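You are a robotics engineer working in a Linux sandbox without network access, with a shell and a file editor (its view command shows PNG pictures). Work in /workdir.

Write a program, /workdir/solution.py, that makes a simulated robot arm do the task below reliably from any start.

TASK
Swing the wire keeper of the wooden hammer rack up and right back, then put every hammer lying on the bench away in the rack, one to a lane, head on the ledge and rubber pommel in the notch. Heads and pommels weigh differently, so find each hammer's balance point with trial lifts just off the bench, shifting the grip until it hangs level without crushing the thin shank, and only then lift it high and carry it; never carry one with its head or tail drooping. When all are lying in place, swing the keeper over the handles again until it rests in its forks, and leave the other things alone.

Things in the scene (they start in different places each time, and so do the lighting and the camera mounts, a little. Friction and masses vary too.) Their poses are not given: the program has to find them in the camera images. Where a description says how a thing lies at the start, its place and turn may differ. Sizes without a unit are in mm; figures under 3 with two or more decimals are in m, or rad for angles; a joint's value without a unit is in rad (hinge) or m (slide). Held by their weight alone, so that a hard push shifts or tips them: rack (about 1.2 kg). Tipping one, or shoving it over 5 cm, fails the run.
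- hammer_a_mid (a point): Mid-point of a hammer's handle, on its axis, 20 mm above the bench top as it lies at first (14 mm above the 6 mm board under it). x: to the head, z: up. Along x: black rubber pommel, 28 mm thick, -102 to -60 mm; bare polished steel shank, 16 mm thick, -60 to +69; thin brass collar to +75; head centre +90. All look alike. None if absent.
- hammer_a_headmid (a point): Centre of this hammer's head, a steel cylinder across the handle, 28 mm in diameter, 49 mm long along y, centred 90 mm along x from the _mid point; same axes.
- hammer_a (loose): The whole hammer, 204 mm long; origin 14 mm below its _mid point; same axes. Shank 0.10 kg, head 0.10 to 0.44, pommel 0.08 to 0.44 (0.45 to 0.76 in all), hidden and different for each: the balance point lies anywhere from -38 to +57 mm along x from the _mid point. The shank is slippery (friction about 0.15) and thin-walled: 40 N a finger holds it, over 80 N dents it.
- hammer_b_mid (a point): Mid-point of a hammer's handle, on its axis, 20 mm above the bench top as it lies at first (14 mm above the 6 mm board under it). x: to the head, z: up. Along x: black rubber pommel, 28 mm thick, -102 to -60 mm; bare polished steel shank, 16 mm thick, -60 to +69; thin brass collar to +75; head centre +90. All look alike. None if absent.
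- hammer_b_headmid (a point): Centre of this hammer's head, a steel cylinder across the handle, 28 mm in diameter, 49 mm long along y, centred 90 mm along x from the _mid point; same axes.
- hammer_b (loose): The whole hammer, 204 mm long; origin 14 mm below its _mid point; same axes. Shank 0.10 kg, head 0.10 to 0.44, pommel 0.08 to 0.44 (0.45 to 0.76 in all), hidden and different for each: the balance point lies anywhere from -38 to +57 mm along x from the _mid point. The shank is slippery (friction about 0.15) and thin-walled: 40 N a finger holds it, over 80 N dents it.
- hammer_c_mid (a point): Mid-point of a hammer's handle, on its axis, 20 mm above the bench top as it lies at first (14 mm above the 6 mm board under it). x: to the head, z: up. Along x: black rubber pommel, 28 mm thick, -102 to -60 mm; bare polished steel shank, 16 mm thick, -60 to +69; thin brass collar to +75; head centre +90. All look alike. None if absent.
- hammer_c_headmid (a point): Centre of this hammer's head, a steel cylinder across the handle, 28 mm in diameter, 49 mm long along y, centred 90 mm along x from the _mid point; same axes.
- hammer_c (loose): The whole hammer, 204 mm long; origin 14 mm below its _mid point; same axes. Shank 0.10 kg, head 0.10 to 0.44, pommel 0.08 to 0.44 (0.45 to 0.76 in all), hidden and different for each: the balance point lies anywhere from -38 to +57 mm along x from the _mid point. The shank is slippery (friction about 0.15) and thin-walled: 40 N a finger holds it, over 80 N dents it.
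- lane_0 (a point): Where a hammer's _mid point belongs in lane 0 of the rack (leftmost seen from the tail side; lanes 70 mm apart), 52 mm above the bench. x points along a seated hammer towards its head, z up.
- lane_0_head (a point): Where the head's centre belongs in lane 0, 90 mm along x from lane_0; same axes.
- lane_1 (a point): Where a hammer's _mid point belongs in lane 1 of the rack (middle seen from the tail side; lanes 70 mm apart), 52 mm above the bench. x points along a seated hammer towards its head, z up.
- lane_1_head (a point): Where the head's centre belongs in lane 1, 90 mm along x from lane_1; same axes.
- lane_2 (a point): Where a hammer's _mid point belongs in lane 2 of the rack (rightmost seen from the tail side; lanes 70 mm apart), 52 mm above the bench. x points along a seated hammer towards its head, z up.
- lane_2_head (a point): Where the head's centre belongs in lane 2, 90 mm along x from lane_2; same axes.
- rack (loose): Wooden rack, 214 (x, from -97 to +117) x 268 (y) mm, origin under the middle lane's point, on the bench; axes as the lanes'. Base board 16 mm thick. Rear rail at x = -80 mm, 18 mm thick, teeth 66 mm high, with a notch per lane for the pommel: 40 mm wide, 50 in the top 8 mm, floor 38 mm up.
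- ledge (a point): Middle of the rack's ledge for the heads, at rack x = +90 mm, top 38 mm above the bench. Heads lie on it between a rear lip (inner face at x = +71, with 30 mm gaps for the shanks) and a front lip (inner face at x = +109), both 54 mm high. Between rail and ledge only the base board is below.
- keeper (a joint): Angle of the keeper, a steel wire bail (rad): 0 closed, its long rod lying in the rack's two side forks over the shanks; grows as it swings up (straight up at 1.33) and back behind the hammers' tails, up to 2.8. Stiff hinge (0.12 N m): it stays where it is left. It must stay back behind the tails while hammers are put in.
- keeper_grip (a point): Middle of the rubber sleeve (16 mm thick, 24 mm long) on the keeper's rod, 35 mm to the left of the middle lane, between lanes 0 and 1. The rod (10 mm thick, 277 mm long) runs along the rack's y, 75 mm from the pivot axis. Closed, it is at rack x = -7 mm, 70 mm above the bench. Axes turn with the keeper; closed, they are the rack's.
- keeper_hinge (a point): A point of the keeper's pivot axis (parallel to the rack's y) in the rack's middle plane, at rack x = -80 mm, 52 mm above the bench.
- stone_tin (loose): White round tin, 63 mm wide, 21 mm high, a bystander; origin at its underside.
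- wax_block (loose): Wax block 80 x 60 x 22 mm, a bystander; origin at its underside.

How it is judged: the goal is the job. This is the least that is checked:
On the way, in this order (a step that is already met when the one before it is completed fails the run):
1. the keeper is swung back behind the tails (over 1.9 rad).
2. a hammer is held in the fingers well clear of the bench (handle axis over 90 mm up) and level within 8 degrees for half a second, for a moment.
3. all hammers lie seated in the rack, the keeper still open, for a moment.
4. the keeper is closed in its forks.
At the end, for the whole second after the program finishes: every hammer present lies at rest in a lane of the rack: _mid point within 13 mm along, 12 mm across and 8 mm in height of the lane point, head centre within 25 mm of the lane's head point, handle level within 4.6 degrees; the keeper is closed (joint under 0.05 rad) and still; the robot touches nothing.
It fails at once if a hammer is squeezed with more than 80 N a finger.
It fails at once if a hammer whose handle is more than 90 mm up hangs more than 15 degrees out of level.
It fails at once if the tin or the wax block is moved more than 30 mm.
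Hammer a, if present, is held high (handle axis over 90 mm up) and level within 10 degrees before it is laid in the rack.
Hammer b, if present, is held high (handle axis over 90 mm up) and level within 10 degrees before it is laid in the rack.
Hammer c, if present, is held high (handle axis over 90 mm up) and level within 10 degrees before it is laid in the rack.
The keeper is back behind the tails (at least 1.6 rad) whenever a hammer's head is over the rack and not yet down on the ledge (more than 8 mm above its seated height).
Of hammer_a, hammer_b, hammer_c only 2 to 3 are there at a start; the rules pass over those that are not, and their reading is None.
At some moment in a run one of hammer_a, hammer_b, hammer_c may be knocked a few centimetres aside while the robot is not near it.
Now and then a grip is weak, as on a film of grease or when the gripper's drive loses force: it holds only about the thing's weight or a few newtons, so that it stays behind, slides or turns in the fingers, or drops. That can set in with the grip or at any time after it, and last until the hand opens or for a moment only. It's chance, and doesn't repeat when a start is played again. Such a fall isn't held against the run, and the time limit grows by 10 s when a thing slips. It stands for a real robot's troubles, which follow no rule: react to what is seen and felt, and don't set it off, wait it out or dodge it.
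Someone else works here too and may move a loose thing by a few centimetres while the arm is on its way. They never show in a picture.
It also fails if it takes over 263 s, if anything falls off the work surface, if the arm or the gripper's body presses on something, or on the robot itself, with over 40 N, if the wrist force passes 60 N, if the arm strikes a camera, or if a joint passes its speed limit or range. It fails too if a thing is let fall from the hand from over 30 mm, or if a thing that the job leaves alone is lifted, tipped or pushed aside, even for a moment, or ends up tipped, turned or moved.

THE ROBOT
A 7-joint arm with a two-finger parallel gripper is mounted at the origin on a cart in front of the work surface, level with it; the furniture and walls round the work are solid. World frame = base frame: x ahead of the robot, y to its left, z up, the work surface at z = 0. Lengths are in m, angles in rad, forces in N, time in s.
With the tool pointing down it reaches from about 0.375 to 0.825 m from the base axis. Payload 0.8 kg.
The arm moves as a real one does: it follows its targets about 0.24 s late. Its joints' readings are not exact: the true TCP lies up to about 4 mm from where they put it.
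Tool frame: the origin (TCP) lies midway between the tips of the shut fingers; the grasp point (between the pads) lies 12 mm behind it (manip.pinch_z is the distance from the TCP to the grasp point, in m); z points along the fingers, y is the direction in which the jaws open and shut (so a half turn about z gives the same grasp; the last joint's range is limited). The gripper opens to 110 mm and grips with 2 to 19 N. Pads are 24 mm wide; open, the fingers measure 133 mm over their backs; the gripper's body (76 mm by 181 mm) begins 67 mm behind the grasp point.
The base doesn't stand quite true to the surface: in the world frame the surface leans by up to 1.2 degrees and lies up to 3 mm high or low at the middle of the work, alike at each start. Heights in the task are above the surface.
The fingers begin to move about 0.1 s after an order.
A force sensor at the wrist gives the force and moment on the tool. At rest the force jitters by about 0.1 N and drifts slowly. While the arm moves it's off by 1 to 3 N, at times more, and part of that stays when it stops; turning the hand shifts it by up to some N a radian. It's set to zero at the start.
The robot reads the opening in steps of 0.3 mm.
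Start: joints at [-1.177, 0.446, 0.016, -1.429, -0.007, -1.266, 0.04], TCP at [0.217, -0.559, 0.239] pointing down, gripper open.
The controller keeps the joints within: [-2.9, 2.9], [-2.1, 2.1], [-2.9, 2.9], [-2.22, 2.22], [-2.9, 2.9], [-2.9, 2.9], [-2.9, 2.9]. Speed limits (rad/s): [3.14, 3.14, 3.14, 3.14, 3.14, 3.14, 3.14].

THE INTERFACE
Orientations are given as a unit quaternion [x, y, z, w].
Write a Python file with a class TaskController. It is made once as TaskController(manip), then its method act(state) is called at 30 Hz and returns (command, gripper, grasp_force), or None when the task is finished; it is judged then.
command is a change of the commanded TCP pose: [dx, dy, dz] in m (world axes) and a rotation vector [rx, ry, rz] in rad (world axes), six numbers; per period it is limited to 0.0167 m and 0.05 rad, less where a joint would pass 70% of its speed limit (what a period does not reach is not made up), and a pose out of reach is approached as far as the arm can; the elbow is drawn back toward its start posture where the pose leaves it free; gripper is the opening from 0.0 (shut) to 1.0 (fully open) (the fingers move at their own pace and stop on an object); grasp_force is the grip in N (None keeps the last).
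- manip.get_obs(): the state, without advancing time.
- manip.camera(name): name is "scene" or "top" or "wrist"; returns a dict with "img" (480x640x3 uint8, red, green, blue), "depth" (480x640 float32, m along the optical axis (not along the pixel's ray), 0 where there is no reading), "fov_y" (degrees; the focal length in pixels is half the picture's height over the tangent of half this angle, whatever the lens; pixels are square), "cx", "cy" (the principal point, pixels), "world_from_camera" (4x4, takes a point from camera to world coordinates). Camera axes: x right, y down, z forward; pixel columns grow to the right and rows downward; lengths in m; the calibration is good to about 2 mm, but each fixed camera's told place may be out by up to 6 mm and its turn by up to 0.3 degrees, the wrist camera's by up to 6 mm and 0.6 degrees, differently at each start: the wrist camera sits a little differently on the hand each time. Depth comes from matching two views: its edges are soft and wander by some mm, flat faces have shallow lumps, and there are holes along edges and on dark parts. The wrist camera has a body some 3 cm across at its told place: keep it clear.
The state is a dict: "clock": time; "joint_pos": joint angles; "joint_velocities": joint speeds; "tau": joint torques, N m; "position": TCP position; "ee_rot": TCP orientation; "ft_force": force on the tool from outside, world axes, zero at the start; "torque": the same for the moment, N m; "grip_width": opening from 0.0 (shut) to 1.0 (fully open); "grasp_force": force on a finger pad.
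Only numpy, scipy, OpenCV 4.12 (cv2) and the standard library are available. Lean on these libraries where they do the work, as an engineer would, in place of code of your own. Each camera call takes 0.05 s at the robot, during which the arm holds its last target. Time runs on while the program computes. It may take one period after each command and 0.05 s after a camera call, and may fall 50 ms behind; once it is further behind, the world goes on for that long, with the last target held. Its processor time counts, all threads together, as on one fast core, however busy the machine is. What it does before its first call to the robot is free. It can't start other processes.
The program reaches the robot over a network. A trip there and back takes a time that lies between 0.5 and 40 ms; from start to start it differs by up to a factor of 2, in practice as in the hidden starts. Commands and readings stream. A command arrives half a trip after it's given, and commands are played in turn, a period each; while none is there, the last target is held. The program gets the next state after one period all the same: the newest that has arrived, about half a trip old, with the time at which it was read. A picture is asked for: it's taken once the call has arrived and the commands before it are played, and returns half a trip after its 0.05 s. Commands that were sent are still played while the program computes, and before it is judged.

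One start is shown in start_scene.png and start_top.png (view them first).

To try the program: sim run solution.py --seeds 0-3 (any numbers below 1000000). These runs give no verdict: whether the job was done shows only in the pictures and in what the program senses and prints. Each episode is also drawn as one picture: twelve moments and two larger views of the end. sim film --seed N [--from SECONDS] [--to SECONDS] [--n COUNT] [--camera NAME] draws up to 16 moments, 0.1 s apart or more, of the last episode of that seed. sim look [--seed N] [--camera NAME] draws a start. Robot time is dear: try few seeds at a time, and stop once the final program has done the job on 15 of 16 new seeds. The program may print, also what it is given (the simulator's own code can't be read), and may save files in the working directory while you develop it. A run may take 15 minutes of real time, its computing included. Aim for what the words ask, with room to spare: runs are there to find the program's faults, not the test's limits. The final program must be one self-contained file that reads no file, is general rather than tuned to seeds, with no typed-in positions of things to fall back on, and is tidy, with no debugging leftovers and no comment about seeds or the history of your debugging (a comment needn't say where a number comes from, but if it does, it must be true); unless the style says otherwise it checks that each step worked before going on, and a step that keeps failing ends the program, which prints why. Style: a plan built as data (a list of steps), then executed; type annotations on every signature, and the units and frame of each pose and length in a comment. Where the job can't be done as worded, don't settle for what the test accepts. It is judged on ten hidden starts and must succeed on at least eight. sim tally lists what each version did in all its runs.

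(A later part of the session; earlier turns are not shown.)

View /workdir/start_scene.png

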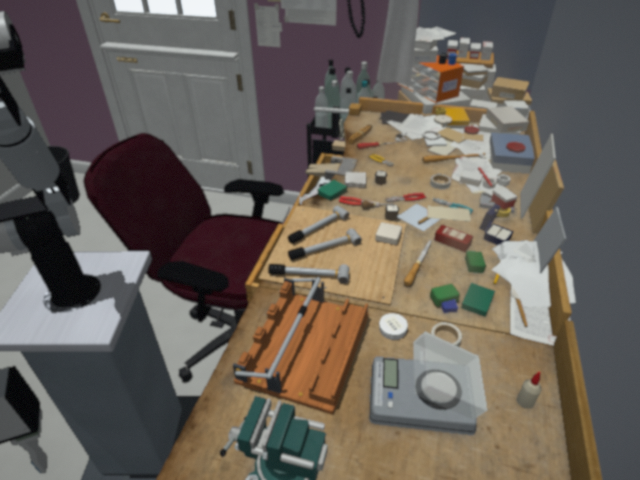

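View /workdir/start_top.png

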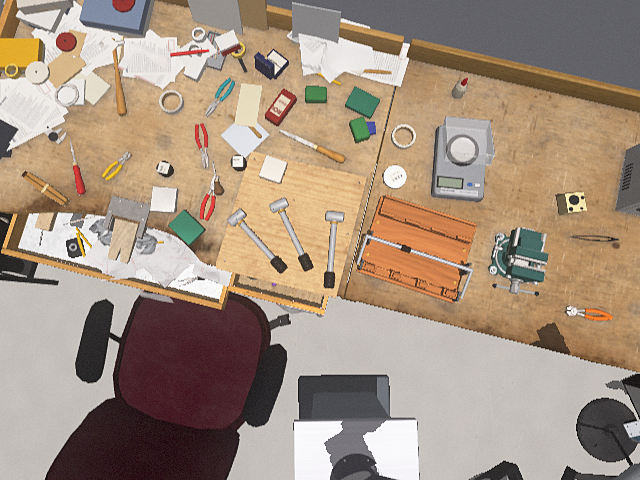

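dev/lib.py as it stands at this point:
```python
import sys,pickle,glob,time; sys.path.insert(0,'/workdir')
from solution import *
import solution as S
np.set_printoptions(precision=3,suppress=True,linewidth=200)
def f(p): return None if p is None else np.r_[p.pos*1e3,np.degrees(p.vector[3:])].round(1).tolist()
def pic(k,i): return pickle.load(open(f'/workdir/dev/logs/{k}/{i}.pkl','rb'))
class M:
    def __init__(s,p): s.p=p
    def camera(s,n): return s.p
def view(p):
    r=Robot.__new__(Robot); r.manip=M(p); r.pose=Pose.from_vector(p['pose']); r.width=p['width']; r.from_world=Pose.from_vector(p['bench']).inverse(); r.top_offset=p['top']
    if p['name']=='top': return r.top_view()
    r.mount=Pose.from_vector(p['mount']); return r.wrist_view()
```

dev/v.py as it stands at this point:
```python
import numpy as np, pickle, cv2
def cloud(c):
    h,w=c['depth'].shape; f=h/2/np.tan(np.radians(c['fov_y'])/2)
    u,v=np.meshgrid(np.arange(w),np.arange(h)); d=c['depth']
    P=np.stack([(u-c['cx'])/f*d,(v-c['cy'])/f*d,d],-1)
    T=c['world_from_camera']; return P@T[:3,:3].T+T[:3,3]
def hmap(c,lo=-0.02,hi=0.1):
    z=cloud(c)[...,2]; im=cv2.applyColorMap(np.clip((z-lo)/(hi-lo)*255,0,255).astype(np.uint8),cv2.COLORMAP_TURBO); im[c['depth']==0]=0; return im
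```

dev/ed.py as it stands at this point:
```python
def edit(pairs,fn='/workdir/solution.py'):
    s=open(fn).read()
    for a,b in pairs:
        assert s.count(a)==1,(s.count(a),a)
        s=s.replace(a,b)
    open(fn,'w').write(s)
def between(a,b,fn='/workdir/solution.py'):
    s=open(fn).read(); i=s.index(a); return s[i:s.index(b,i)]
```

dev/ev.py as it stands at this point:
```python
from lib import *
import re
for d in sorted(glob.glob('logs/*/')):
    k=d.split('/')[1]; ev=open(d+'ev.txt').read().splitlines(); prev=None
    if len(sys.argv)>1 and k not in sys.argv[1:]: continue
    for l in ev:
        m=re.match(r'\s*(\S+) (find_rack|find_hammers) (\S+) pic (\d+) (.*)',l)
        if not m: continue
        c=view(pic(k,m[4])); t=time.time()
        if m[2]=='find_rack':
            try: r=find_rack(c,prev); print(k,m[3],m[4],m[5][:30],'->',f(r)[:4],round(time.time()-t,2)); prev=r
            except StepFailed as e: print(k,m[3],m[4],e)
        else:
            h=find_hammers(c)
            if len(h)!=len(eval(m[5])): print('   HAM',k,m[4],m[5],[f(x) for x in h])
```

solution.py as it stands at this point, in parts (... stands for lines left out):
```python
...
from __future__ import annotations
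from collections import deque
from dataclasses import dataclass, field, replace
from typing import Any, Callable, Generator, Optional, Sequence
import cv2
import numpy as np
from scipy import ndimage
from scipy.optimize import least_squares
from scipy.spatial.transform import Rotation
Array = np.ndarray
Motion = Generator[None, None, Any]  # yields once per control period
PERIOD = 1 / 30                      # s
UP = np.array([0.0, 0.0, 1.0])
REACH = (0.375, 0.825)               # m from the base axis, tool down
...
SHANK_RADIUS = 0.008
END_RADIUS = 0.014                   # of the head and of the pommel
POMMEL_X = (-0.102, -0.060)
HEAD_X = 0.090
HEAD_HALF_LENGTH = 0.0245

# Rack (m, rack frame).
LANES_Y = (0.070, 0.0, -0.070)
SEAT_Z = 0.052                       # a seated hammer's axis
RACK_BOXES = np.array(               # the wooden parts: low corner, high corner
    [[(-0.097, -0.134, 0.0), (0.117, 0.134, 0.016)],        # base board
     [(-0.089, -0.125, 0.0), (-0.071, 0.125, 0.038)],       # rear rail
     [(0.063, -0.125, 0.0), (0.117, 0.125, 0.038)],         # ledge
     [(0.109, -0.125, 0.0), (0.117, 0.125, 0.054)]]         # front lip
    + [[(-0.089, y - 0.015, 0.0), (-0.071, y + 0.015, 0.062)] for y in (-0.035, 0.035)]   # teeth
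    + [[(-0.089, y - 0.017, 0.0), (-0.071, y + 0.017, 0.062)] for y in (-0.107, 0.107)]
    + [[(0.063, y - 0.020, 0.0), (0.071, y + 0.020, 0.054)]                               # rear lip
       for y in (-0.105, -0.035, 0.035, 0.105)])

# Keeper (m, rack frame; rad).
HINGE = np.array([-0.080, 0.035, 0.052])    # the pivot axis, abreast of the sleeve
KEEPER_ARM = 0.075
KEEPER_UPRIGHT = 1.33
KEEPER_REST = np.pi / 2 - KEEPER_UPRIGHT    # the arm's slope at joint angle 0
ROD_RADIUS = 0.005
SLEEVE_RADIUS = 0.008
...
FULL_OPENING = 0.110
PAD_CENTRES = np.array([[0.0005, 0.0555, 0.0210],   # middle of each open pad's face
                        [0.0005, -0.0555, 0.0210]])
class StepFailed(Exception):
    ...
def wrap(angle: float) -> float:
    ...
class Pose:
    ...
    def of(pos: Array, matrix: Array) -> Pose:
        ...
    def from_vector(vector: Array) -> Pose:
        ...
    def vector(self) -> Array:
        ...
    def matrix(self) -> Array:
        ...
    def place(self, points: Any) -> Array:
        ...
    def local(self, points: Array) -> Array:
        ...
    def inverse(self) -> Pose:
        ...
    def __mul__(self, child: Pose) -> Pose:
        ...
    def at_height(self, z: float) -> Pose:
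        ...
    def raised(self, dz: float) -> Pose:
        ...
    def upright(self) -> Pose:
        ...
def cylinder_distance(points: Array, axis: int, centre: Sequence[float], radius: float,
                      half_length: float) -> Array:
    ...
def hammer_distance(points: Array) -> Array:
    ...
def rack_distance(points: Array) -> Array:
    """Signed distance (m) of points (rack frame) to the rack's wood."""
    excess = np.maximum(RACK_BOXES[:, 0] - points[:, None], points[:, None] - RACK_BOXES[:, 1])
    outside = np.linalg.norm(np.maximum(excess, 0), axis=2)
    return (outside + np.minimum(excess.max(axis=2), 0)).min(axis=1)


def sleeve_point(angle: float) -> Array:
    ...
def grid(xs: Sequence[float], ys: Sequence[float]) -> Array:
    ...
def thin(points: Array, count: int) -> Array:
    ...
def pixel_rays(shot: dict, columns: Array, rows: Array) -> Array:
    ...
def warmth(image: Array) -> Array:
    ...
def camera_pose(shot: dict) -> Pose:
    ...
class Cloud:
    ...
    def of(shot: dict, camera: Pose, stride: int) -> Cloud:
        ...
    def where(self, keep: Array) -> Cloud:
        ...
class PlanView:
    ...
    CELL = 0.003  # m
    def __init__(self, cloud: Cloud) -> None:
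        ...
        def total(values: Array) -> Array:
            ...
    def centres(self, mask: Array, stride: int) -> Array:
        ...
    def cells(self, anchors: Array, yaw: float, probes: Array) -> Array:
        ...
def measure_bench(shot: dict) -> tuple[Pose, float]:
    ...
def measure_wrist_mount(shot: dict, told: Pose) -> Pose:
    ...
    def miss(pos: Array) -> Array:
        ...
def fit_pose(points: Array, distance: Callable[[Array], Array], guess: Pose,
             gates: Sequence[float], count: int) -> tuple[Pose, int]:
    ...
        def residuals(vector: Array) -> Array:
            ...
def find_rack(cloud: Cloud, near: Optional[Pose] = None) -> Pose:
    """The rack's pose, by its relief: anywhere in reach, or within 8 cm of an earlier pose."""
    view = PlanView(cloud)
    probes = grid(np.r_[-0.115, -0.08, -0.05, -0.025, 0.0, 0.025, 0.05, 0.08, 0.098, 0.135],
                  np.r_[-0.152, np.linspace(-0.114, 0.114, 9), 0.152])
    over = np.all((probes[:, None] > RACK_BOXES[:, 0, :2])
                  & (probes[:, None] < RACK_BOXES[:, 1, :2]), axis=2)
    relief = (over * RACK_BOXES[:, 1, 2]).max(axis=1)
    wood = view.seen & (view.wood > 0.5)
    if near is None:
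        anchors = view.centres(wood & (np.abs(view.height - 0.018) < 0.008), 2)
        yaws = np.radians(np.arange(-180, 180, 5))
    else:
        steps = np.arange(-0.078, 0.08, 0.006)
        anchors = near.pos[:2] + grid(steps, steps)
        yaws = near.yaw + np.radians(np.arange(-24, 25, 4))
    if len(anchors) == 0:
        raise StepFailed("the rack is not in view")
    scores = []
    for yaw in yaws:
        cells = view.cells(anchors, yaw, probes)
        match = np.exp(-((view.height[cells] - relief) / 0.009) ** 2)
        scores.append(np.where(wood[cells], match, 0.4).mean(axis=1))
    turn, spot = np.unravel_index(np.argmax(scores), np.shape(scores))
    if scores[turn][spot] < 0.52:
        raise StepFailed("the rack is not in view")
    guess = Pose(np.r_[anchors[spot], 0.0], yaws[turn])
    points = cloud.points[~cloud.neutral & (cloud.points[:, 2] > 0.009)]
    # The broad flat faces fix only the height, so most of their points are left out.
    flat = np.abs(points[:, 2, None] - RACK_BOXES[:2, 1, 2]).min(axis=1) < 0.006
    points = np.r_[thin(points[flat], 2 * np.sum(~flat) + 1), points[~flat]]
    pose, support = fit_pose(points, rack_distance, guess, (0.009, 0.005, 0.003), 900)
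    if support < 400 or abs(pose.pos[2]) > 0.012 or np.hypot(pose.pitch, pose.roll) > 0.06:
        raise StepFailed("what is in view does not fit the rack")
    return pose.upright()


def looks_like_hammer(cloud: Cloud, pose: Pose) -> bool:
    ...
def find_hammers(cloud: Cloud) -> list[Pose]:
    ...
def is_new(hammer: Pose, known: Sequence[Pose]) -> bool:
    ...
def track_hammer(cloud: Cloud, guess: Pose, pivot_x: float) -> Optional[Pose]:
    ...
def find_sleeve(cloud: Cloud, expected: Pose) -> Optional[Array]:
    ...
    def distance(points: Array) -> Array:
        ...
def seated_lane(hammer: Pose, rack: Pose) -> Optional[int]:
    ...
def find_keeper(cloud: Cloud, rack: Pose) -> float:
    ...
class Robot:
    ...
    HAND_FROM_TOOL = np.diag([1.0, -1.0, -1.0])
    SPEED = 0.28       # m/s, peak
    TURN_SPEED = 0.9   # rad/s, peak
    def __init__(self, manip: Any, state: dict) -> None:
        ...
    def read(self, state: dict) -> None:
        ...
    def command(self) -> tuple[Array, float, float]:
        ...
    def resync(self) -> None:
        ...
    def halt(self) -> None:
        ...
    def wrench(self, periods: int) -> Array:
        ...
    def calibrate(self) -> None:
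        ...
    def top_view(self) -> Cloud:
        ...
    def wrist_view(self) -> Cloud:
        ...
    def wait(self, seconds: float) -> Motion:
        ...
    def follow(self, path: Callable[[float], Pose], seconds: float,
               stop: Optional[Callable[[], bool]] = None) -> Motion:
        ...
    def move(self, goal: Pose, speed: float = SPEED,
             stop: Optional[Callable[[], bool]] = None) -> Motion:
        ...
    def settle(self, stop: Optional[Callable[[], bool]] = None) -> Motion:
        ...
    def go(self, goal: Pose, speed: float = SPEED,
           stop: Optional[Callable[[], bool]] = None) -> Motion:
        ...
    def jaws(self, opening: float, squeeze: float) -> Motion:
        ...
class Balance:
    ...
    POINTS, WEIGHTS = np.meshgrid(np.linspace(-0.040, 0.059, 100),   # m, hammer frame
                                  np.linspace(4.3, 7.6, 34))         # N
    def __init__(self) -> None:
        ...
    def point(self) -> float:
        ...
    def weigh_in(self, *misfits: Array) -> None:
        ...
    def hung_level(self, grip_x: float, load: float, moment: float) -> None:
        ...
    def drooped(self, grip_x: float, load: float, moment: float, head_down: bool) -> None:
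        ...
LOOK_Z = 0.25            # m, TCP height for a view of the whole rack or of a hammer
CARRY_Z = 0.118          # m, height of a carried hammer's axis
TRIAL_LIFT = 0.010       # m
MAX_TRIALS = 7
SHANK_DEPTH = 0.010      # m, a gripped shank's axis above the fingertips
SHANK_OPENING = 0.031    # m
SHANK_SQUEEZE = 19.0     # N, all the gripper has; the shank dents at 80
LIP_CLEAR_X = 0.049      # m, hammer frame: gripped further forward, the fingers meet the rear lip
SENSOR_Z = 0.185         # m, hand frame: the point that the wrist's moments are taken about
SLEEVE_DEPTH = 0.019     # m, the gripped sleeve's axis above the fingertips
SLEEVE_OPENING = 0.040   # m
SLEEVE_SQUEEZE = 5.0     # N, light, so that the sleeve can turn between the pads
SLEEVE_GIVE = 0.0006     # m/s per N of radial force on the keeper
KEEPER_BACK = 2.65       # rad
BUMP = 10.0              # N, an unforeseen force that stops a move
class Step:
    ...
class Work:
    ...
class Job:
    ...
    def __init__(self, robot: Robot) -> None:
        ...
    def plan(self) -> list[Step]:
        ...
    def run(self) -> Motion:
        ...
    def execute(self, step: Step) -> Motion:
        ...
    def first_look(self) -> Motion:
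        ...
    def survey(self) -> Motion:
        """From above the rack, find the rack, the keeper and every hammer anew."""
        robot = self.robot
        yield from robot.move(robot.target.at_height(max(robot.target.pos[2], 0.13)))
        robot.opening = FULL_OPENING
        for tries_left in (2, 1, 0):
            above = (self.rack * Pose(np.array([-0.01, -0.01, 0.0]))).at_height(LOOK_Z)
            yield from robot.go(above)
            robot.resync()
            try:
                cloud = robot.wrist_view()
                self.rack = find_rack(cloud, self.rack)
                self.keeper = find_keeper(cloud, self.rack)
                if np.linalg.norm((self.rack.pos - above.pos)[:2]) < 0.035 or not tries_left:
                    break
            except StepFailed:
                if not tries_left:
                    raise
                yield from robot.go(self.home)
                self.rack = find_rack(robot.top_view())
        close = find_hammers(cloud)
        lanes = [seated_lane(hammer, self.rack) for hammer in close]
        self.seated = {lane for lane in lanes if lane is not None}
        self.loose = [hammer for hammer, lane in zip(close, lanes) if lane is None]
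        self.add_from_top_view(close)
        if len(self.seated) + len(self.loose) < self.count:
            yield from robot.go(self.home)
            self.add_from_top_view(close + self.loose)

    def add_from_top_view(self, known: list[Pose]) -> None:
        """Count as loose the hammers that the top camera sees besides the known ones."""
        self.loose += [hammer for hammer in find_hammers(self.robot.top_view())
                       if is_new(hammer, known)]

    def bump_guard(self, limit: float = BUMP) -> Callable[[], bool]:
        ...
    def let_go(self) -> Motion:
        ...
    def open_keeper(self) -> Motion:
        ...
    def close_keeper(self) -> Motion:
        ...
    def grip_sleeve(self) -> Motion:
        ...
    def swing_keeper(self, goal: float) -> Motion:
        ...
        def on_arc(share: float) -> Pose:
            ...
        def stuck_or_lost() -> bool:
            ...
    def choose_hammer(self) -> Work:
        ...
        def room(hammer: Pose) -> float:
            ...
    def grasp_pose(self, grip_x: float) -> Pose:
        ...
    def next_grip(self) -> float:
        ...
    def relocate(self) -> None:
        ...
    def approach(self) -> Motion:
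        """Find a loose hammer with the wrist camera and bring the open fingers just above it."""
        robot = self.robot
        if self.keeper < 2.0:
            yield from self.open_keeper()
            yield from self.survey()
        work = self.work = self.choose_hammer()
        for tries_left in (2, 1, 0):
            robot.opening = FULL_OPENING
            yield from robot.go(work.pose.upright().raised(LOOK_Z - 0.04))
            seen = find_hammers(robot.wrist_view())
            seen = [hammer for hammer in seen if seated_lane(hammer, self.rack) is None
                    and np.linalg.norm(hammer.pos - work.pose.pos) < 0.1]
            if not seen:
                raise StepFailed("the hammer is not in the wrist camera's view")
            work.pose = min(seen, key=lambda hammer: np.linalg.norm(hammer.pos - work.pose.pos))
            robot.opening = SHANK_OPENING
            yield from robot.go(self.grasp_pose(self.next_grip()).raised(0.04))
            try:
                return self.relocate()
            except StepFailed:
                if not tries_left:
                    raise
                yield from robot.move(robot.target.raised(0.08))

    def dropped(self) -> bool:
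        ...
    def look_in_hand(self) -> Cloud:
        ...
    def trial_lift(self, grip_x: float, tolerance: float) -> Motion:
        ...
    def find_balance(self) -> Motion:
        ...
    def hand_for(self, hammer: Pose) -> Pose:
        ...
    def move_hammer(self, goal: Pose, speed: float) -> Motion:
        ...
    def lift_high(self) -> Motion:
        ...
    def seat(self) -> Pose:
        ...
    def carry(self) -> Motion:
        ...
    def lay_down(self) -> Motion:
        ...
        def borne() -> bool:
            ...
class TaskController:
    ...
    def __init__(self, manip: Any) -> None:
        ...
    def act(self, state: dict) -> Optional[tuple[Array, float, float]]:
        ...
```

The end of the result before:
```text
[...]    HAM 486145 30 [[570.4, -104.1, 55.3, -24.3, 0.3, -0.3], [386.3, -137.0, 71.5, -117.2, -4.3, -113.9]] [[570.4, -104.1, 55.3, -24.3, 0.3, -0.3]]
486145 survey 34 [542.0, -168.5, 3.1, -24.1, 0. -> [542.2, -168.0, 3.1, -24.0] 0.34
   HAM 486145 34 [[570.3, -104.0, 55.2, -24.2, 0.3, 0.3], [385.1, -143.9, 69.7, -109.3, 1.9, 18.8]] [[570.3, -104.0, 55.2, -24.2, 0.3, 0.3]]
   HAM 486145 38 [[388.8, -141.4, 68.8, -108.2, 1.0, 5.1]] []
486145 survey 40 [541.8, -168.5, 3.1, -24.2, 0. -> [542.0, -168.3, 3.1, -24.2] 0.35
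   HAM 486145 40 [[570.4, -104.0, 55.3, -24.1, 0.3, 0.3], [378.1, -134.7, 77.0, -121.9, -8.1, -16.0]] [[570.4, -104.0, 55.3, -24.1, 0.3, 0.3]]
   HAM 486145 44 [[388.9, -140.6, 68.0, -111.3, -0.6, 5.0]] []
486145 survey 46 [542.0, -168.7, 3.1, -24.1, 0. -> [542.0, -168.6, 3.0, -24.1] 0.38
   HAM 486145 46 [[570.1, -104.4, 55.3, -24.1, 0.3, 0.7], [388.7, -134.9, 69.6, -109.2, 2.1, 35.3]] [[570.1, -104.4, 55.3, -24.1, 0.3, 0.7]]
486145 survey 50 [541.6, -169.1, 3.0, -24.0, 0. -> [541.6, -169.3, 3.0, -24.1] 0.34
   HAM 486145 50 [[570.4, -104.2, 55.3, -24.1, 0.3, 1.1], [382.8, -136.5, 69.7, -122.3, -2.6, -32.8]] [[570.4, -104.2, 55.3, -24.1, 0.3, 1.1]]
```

```bash
cd /workdir/dev; python3 -c "
from lib import *
from v import hmap
cv2.imwrite('o.png',np.vstack([np.hstack([pic(k,i)['img'][...,::-1],hmap(pic(k,i))]) for k,i in ((470945,35),(486145,28))]))
o=S.fit_pose
def fp(p,d,g,*a):
    r=o(p,d,g,*a);print('  guess',f(g),'->',f(r[0]),r[1]);return r
S.fit_pose=fp
for k,i,r in ((470945,35,Pose(np.array([.5889,-.173,.004]),np.radians(-8.8))),(470945,38,Pose(np.array([.5889,-.173,.004]),np.radians(-8.8))),(486145,23,Pose(np.array([.542,-.169,.003]),np.radians(-24.1)))):
    try: find_rack(view(pic(k,i)),r)
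    except StepFailed as e: print(e)
print(find_hammers(view(pic(486145,28))))
"
```

View /workdir/dev/o.png

```text
  guess [594.9, -173.0, 0.0, -8.8, 0.0, 0.0] -> [589.9, -169.8, 19.8, -8.8, 0.1, -0.4] 7510
what is in view does not fit the rack
  guess [594.9, -173.0, 0.0, -8.8, 0.0, 0.0] -> [589.2, -173.6, 19.8, -8.8, 0.2, -0.4] 7901
what is in view does not fit the rack
  guess [548.0, -151.0, 0.0, -24.1, 0.0, 0.0] -> [544.1, -164.1, 2.5, -24.1, 0.3, 0.5] 8992
  guess [386.7, -153.9, 58.2, -110.0, 2.3, 0.0] -> [387.5, -143.6, 68.4, -106.4, 4.3, -4.2] 751
[Pose(pos=array([ 0.387, -0.144,  0.068]), yaw=np.float64(-1.8563869656411063), pitch=np.float64(0.07515272481469444), roll=np.float64(-0.07338724149344025))]
```

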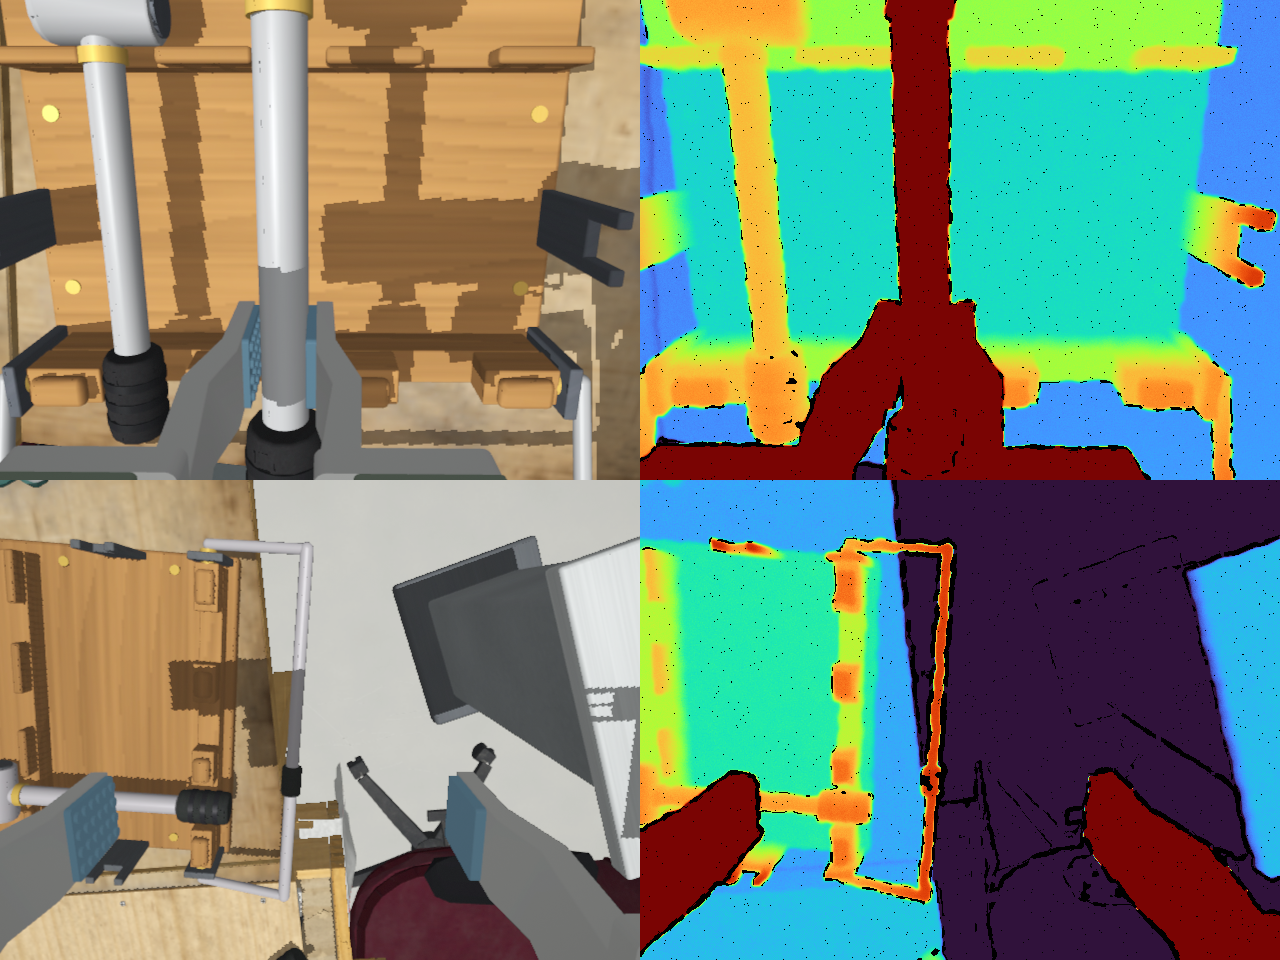

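```bash
cd /workdir/dev; python3 - <<'E'
from ed import *
edit([
(between("RACK_BOXES = np.array(","# Keeper (m"),'''RACK_BLOCKS = np.array(              # the wood, as upright blocks: x from, to, y from, to, top
    [(-0.097, 0.117, -0.134, 0.134, 0.016),     # base board
     (-0.089, -0.071, -0.125, 0.125, 0.038),    # rear rail
     (0.063, 0.117, -0.125, 0.125, 0.038),      # ledge
     (0.109, 0.117, -0.125, 0.125, 0.054)]      # front lip
    + [(-0.089, -0.071, y - 0.015, y + 0.015, 0.058) for y in (-0.105, -0.035, 0.035, 0.105)]  # teeth
    + [(-0.087, -0.073, y - 0.011, y + 0.011, 0.066) for y in (-0.107, -0.035, 0.035, 0.107)]
    + [(0.063, 0.071, y - 0.020, y + 0.020, 0.054) for y in (-0.105, -0.035, 0.035, 0.105)])   # rear lip

'''),
(between("    excess = np.maximum(RACK_BOXES","    return (outside"),'''    excess = np.concatenate([np.maximum(RACK_BLOCKS[:, [0, 2]] - points[:, None, :2],
                                        points[:, None, :2] - RACK_BLOCKS[:, [1, 3]]),
                             points[:, None, 2:] - RACK_BLOCKS[:, 4:]], axis=2)
    outside = np.linalg.norm(np.maximum(excess, 0), axis=2)
'''),
(between("    probes = grid(np.r_[-0.115","    wood = view.seen"),'''    probes = np.r_[grid([-0.08, 0.067], np.linspace(-0.12, 0.12, 25)),          # teeth and lip
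                   grid([-0.055, -0.035, 0.02, 0.04, 0.09], [-0.144, -0.12, 0.12, 0.144]),  # sides
                   grid([-0.115, -0.06, 0.0, 0.052, 0.082, 0.1, 0.13], np.linspace(-0.1, 0.1, 7))]
    over = np.all((probes[:, None] > RACK_BLOCKS[:, [0, 2]])
                  & (probes[:, None] < RACK_BLOCKS[:, [1, 3]]), axis=2)
    floor = 0.0 if near is None else max(near.pos[2], 0.0)
    relief = floor + (over * RACK_BLOCKS[:, 4]).max(axis=1)
'''),
("np.r_[anchors[spot], 0.0], yaws[turn]","np.r_[anchors[spot], floor], yaws[turn]"),
("cloud.points[:, 2] > 0.009)]","cloud.points[:, 2] > floor + 0.009)]"),
("points[:, 2, None] - RACK_BOXES[:2, 1, 2]","points[:, 2, None] - floor - RACK_BLOCKS[:2, 4]"),
("    if scores[turn][spot] < 0.52:","    print('      sc',scores[turn][spot].round(2),end=' ')\n    if scores[turn][spot] < 0.52:"),
("close = find_hammers(cloud)","close = self.hammers_in(cloud)"),
("find_hammers(self.robot.top_view())","self.hammers_in(self.robot.top_view())"),
("seen = find_hammers(robot.wrist_view())","seen = self.hammers_in(robot.wrist_view())"),
("    def add_from_top_view",'''    def hammers_in(self, cloud: Cloud) -> list[Pose]:
        """The hammers in a view, but not the keeper, whose sleeve and rod can look like one."""
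        sleeve = self.rack.place(sleeve_point(self.keeper))
        return [hammer for hammer in find_hammers(cloud)
                if np.linalg.norm(hammer.place([np.mean(POMMEL_X), 0, 0]) - sleeve) > 0.035
                or abs(np.sin(hammer.yaw - self.rack.yaw)) < 0.8]

    def add_from_top_view'''),
])
E
OMP_NUM_THREADS=1 python3 ev.py | grep -v HAM
```

```text
      sc 0.65 470945 first_look 2 [596.9, -176.7, -1.1, -8.9, 0. -> [597.3, -177.4, -1.0, -9.2] 0.63
      sc 0.78 470945 survey 3 [590.0, -174.3, 4.2, -9.5, 0.0 -> [589.9, -175.3, 4.1, -9.4] 0.31
      sc 0.81 470945 grip_sleeve 5 [592.2, -175.6, 3.9, -9.4, 0.0 -> [592.3, -175.0, 4.0, -9.4] 0.23
      sc 0.9 470945 survey 7 [590.5, -175.2, 4.0, -9.5, 0.0 -> [590.4, -174.6, 3.9, -9.4] 0.19
      sc 0.66 470945 carry 16 [589.4, -174.3, 4.0, -9.5, 0.0 -> [589.4, -174.3, 4.0, -9.6] 0.2
      sc 0.65 470945 lay_down 17 [589.9, -170.7, 4.0, -9.6, 0.0 -> [589.4, -174.1, 4.0, -9.5] 0.26
      sc 0.66 470945 lay_down 18 [589.3, -174.6, 4.0, -9.4, 0.0 -> [589.2, -174.6, 3.9, -9.5] 0.25
      sc 0.66 470945 lay_down 19 [589.4, -173.5, 3.9, -9.6, 0.0 -> [589.4, -173.4, 4.0, -9.6] 0.2
      sc 0.85 470945 survey 20 [588.5, -173.4, 4.1, -8.7, 0.0 -> [588.9, -173.2, 3.9, -8.9] 0.19
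      sc 0.81 470945 survey 26 [588.9, -173.0, 3.7, -8.8, 0.0 -> [588.9, -172.9, 3.6, -8.7] 0.19
      sc 0.67 470945 carry 35 [589.2, -173.7, 3.9, -9.0, 0.0 -> [589.4, -172.9, 3.7, -8.9] 0.21
      sc 0.65 470945 lay_down 36 [590.4, -168.7, 19.8, -8.6, 0. -> [589.4, -173.2, 3.8, -8.9] 0.25
      sc 0.68 470945 lay_down 37 [589.2, -173.3, 3.8, -8.9, 0.0 -> [589.3, -173.0, 3.7, -8.9] 0.26
      sc 0.65 470945 lay_down 38 [589.4, -173.4, 3.8, -8.9, 0.0 -> [589.4, -173.5, 3.8, -8.9] 0.23
      sc 0.79 470945 survey 39 [588.7, -173.7, 4.0, -8.8, 0.0 -> [588.8, -173.1, 4.0, -8.7] 0.22
      sc 0.66 470945 grip_sleeve 41 [590.7, -173.8, 4.1, -8.9, 0.0 -> [590.6, -173.7, 4.0, -8.9] 0.23
      sc 0.73 470945 survey 43 [589.3, -174.0, 4.3, -8.7, 0.0 -> [589.2, -173.5, 4.2, -8.7] 0.33
      sc 0.64 486145 first_look 2 [542.4, -181.2, -2.1, -23.4, 0 -> [543.9, -177.3, -2.4, -23.2] 0.46
      sc 0.79 486145 survey 3 [542.0, -168.5, 3.3, -24.2, 0. -> [541.7, -169.0, 3.1, -24.2] 0.19
      sc 0.79 486145 grip_sleeve 5 [541.5, -171.7, 2.6, -24.2, 0. -> [541.5, -171.7, 2.5, -24.3] 0.2
      sc 0.88 486145 survey 7 [542.3, -168.2, 3.0, -24.1, 0. -> [542.3, -168.1, 3.1, -24.1] 0.2
      sc 0.88 486145 survey 15 [542.5, -168.3, 3.2, -24.2, 0. -> [542.3, -168.7, 3.1, -24.2] 0.18
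      sc 0.64 486145 carry 22 [541.9, -169.4, 2.4, -24.1, 0. -> [542.0, -169.5, 2.4, -24.1] 0.23
      sc 0.63 486145 lay_down 23 [543.3, -166.2, 2.4, -24.3, 0. -> [541.6, -169.6, 2.4, -24.3] 0.3
      sc 0.63 486145 lay_down 24 [541.4, -169.5, 2.4, -24.4, 0. -> [541.6, -169.1, 2.4, -24.2] 0.22
      sc 0.63 486145 lay_down 25 [542.7, -166.5, 2.4, -24.4, 0. -> [541.7, -169.3, 2.4, -24.2] 0.19
      sc 0.81 486145 survey 26 [541.9, -169.0, 3.0, -24.3, 0. -> [541.7, -169.4, 3.0, -24.2] 0.28
      sc 0.82 486145 survey 30 [542.2, -168.2, 3.1, -24.0, 0. -> [542.2, -168.5, 3.0, -24.1] 0.19
      sc 0.84 486145 survey 34 [542.0, -168.5, 3.1, -24.1, 0. -> [542.3, -167.9, 3.0, -24.1] 0.22
      sc 0.82 486145 survey 40 [541.8, -168.5, 3.1, -24.2, 0. -> [541.8, -169.0, 3.0, -24.2] 0.24
      sc 0.82 486145 survey 46 [542.0, -168.7, 3.1, -24.1, 0. -> [542.0, -168.9, 3.0, -24.2] 0.19
      sc 0.84 486145 survey 50 [541.6, -169.1, 3.0, -24.0, 0. -> [542.4, -168.0, 3.0, -24.2] 0.21
```

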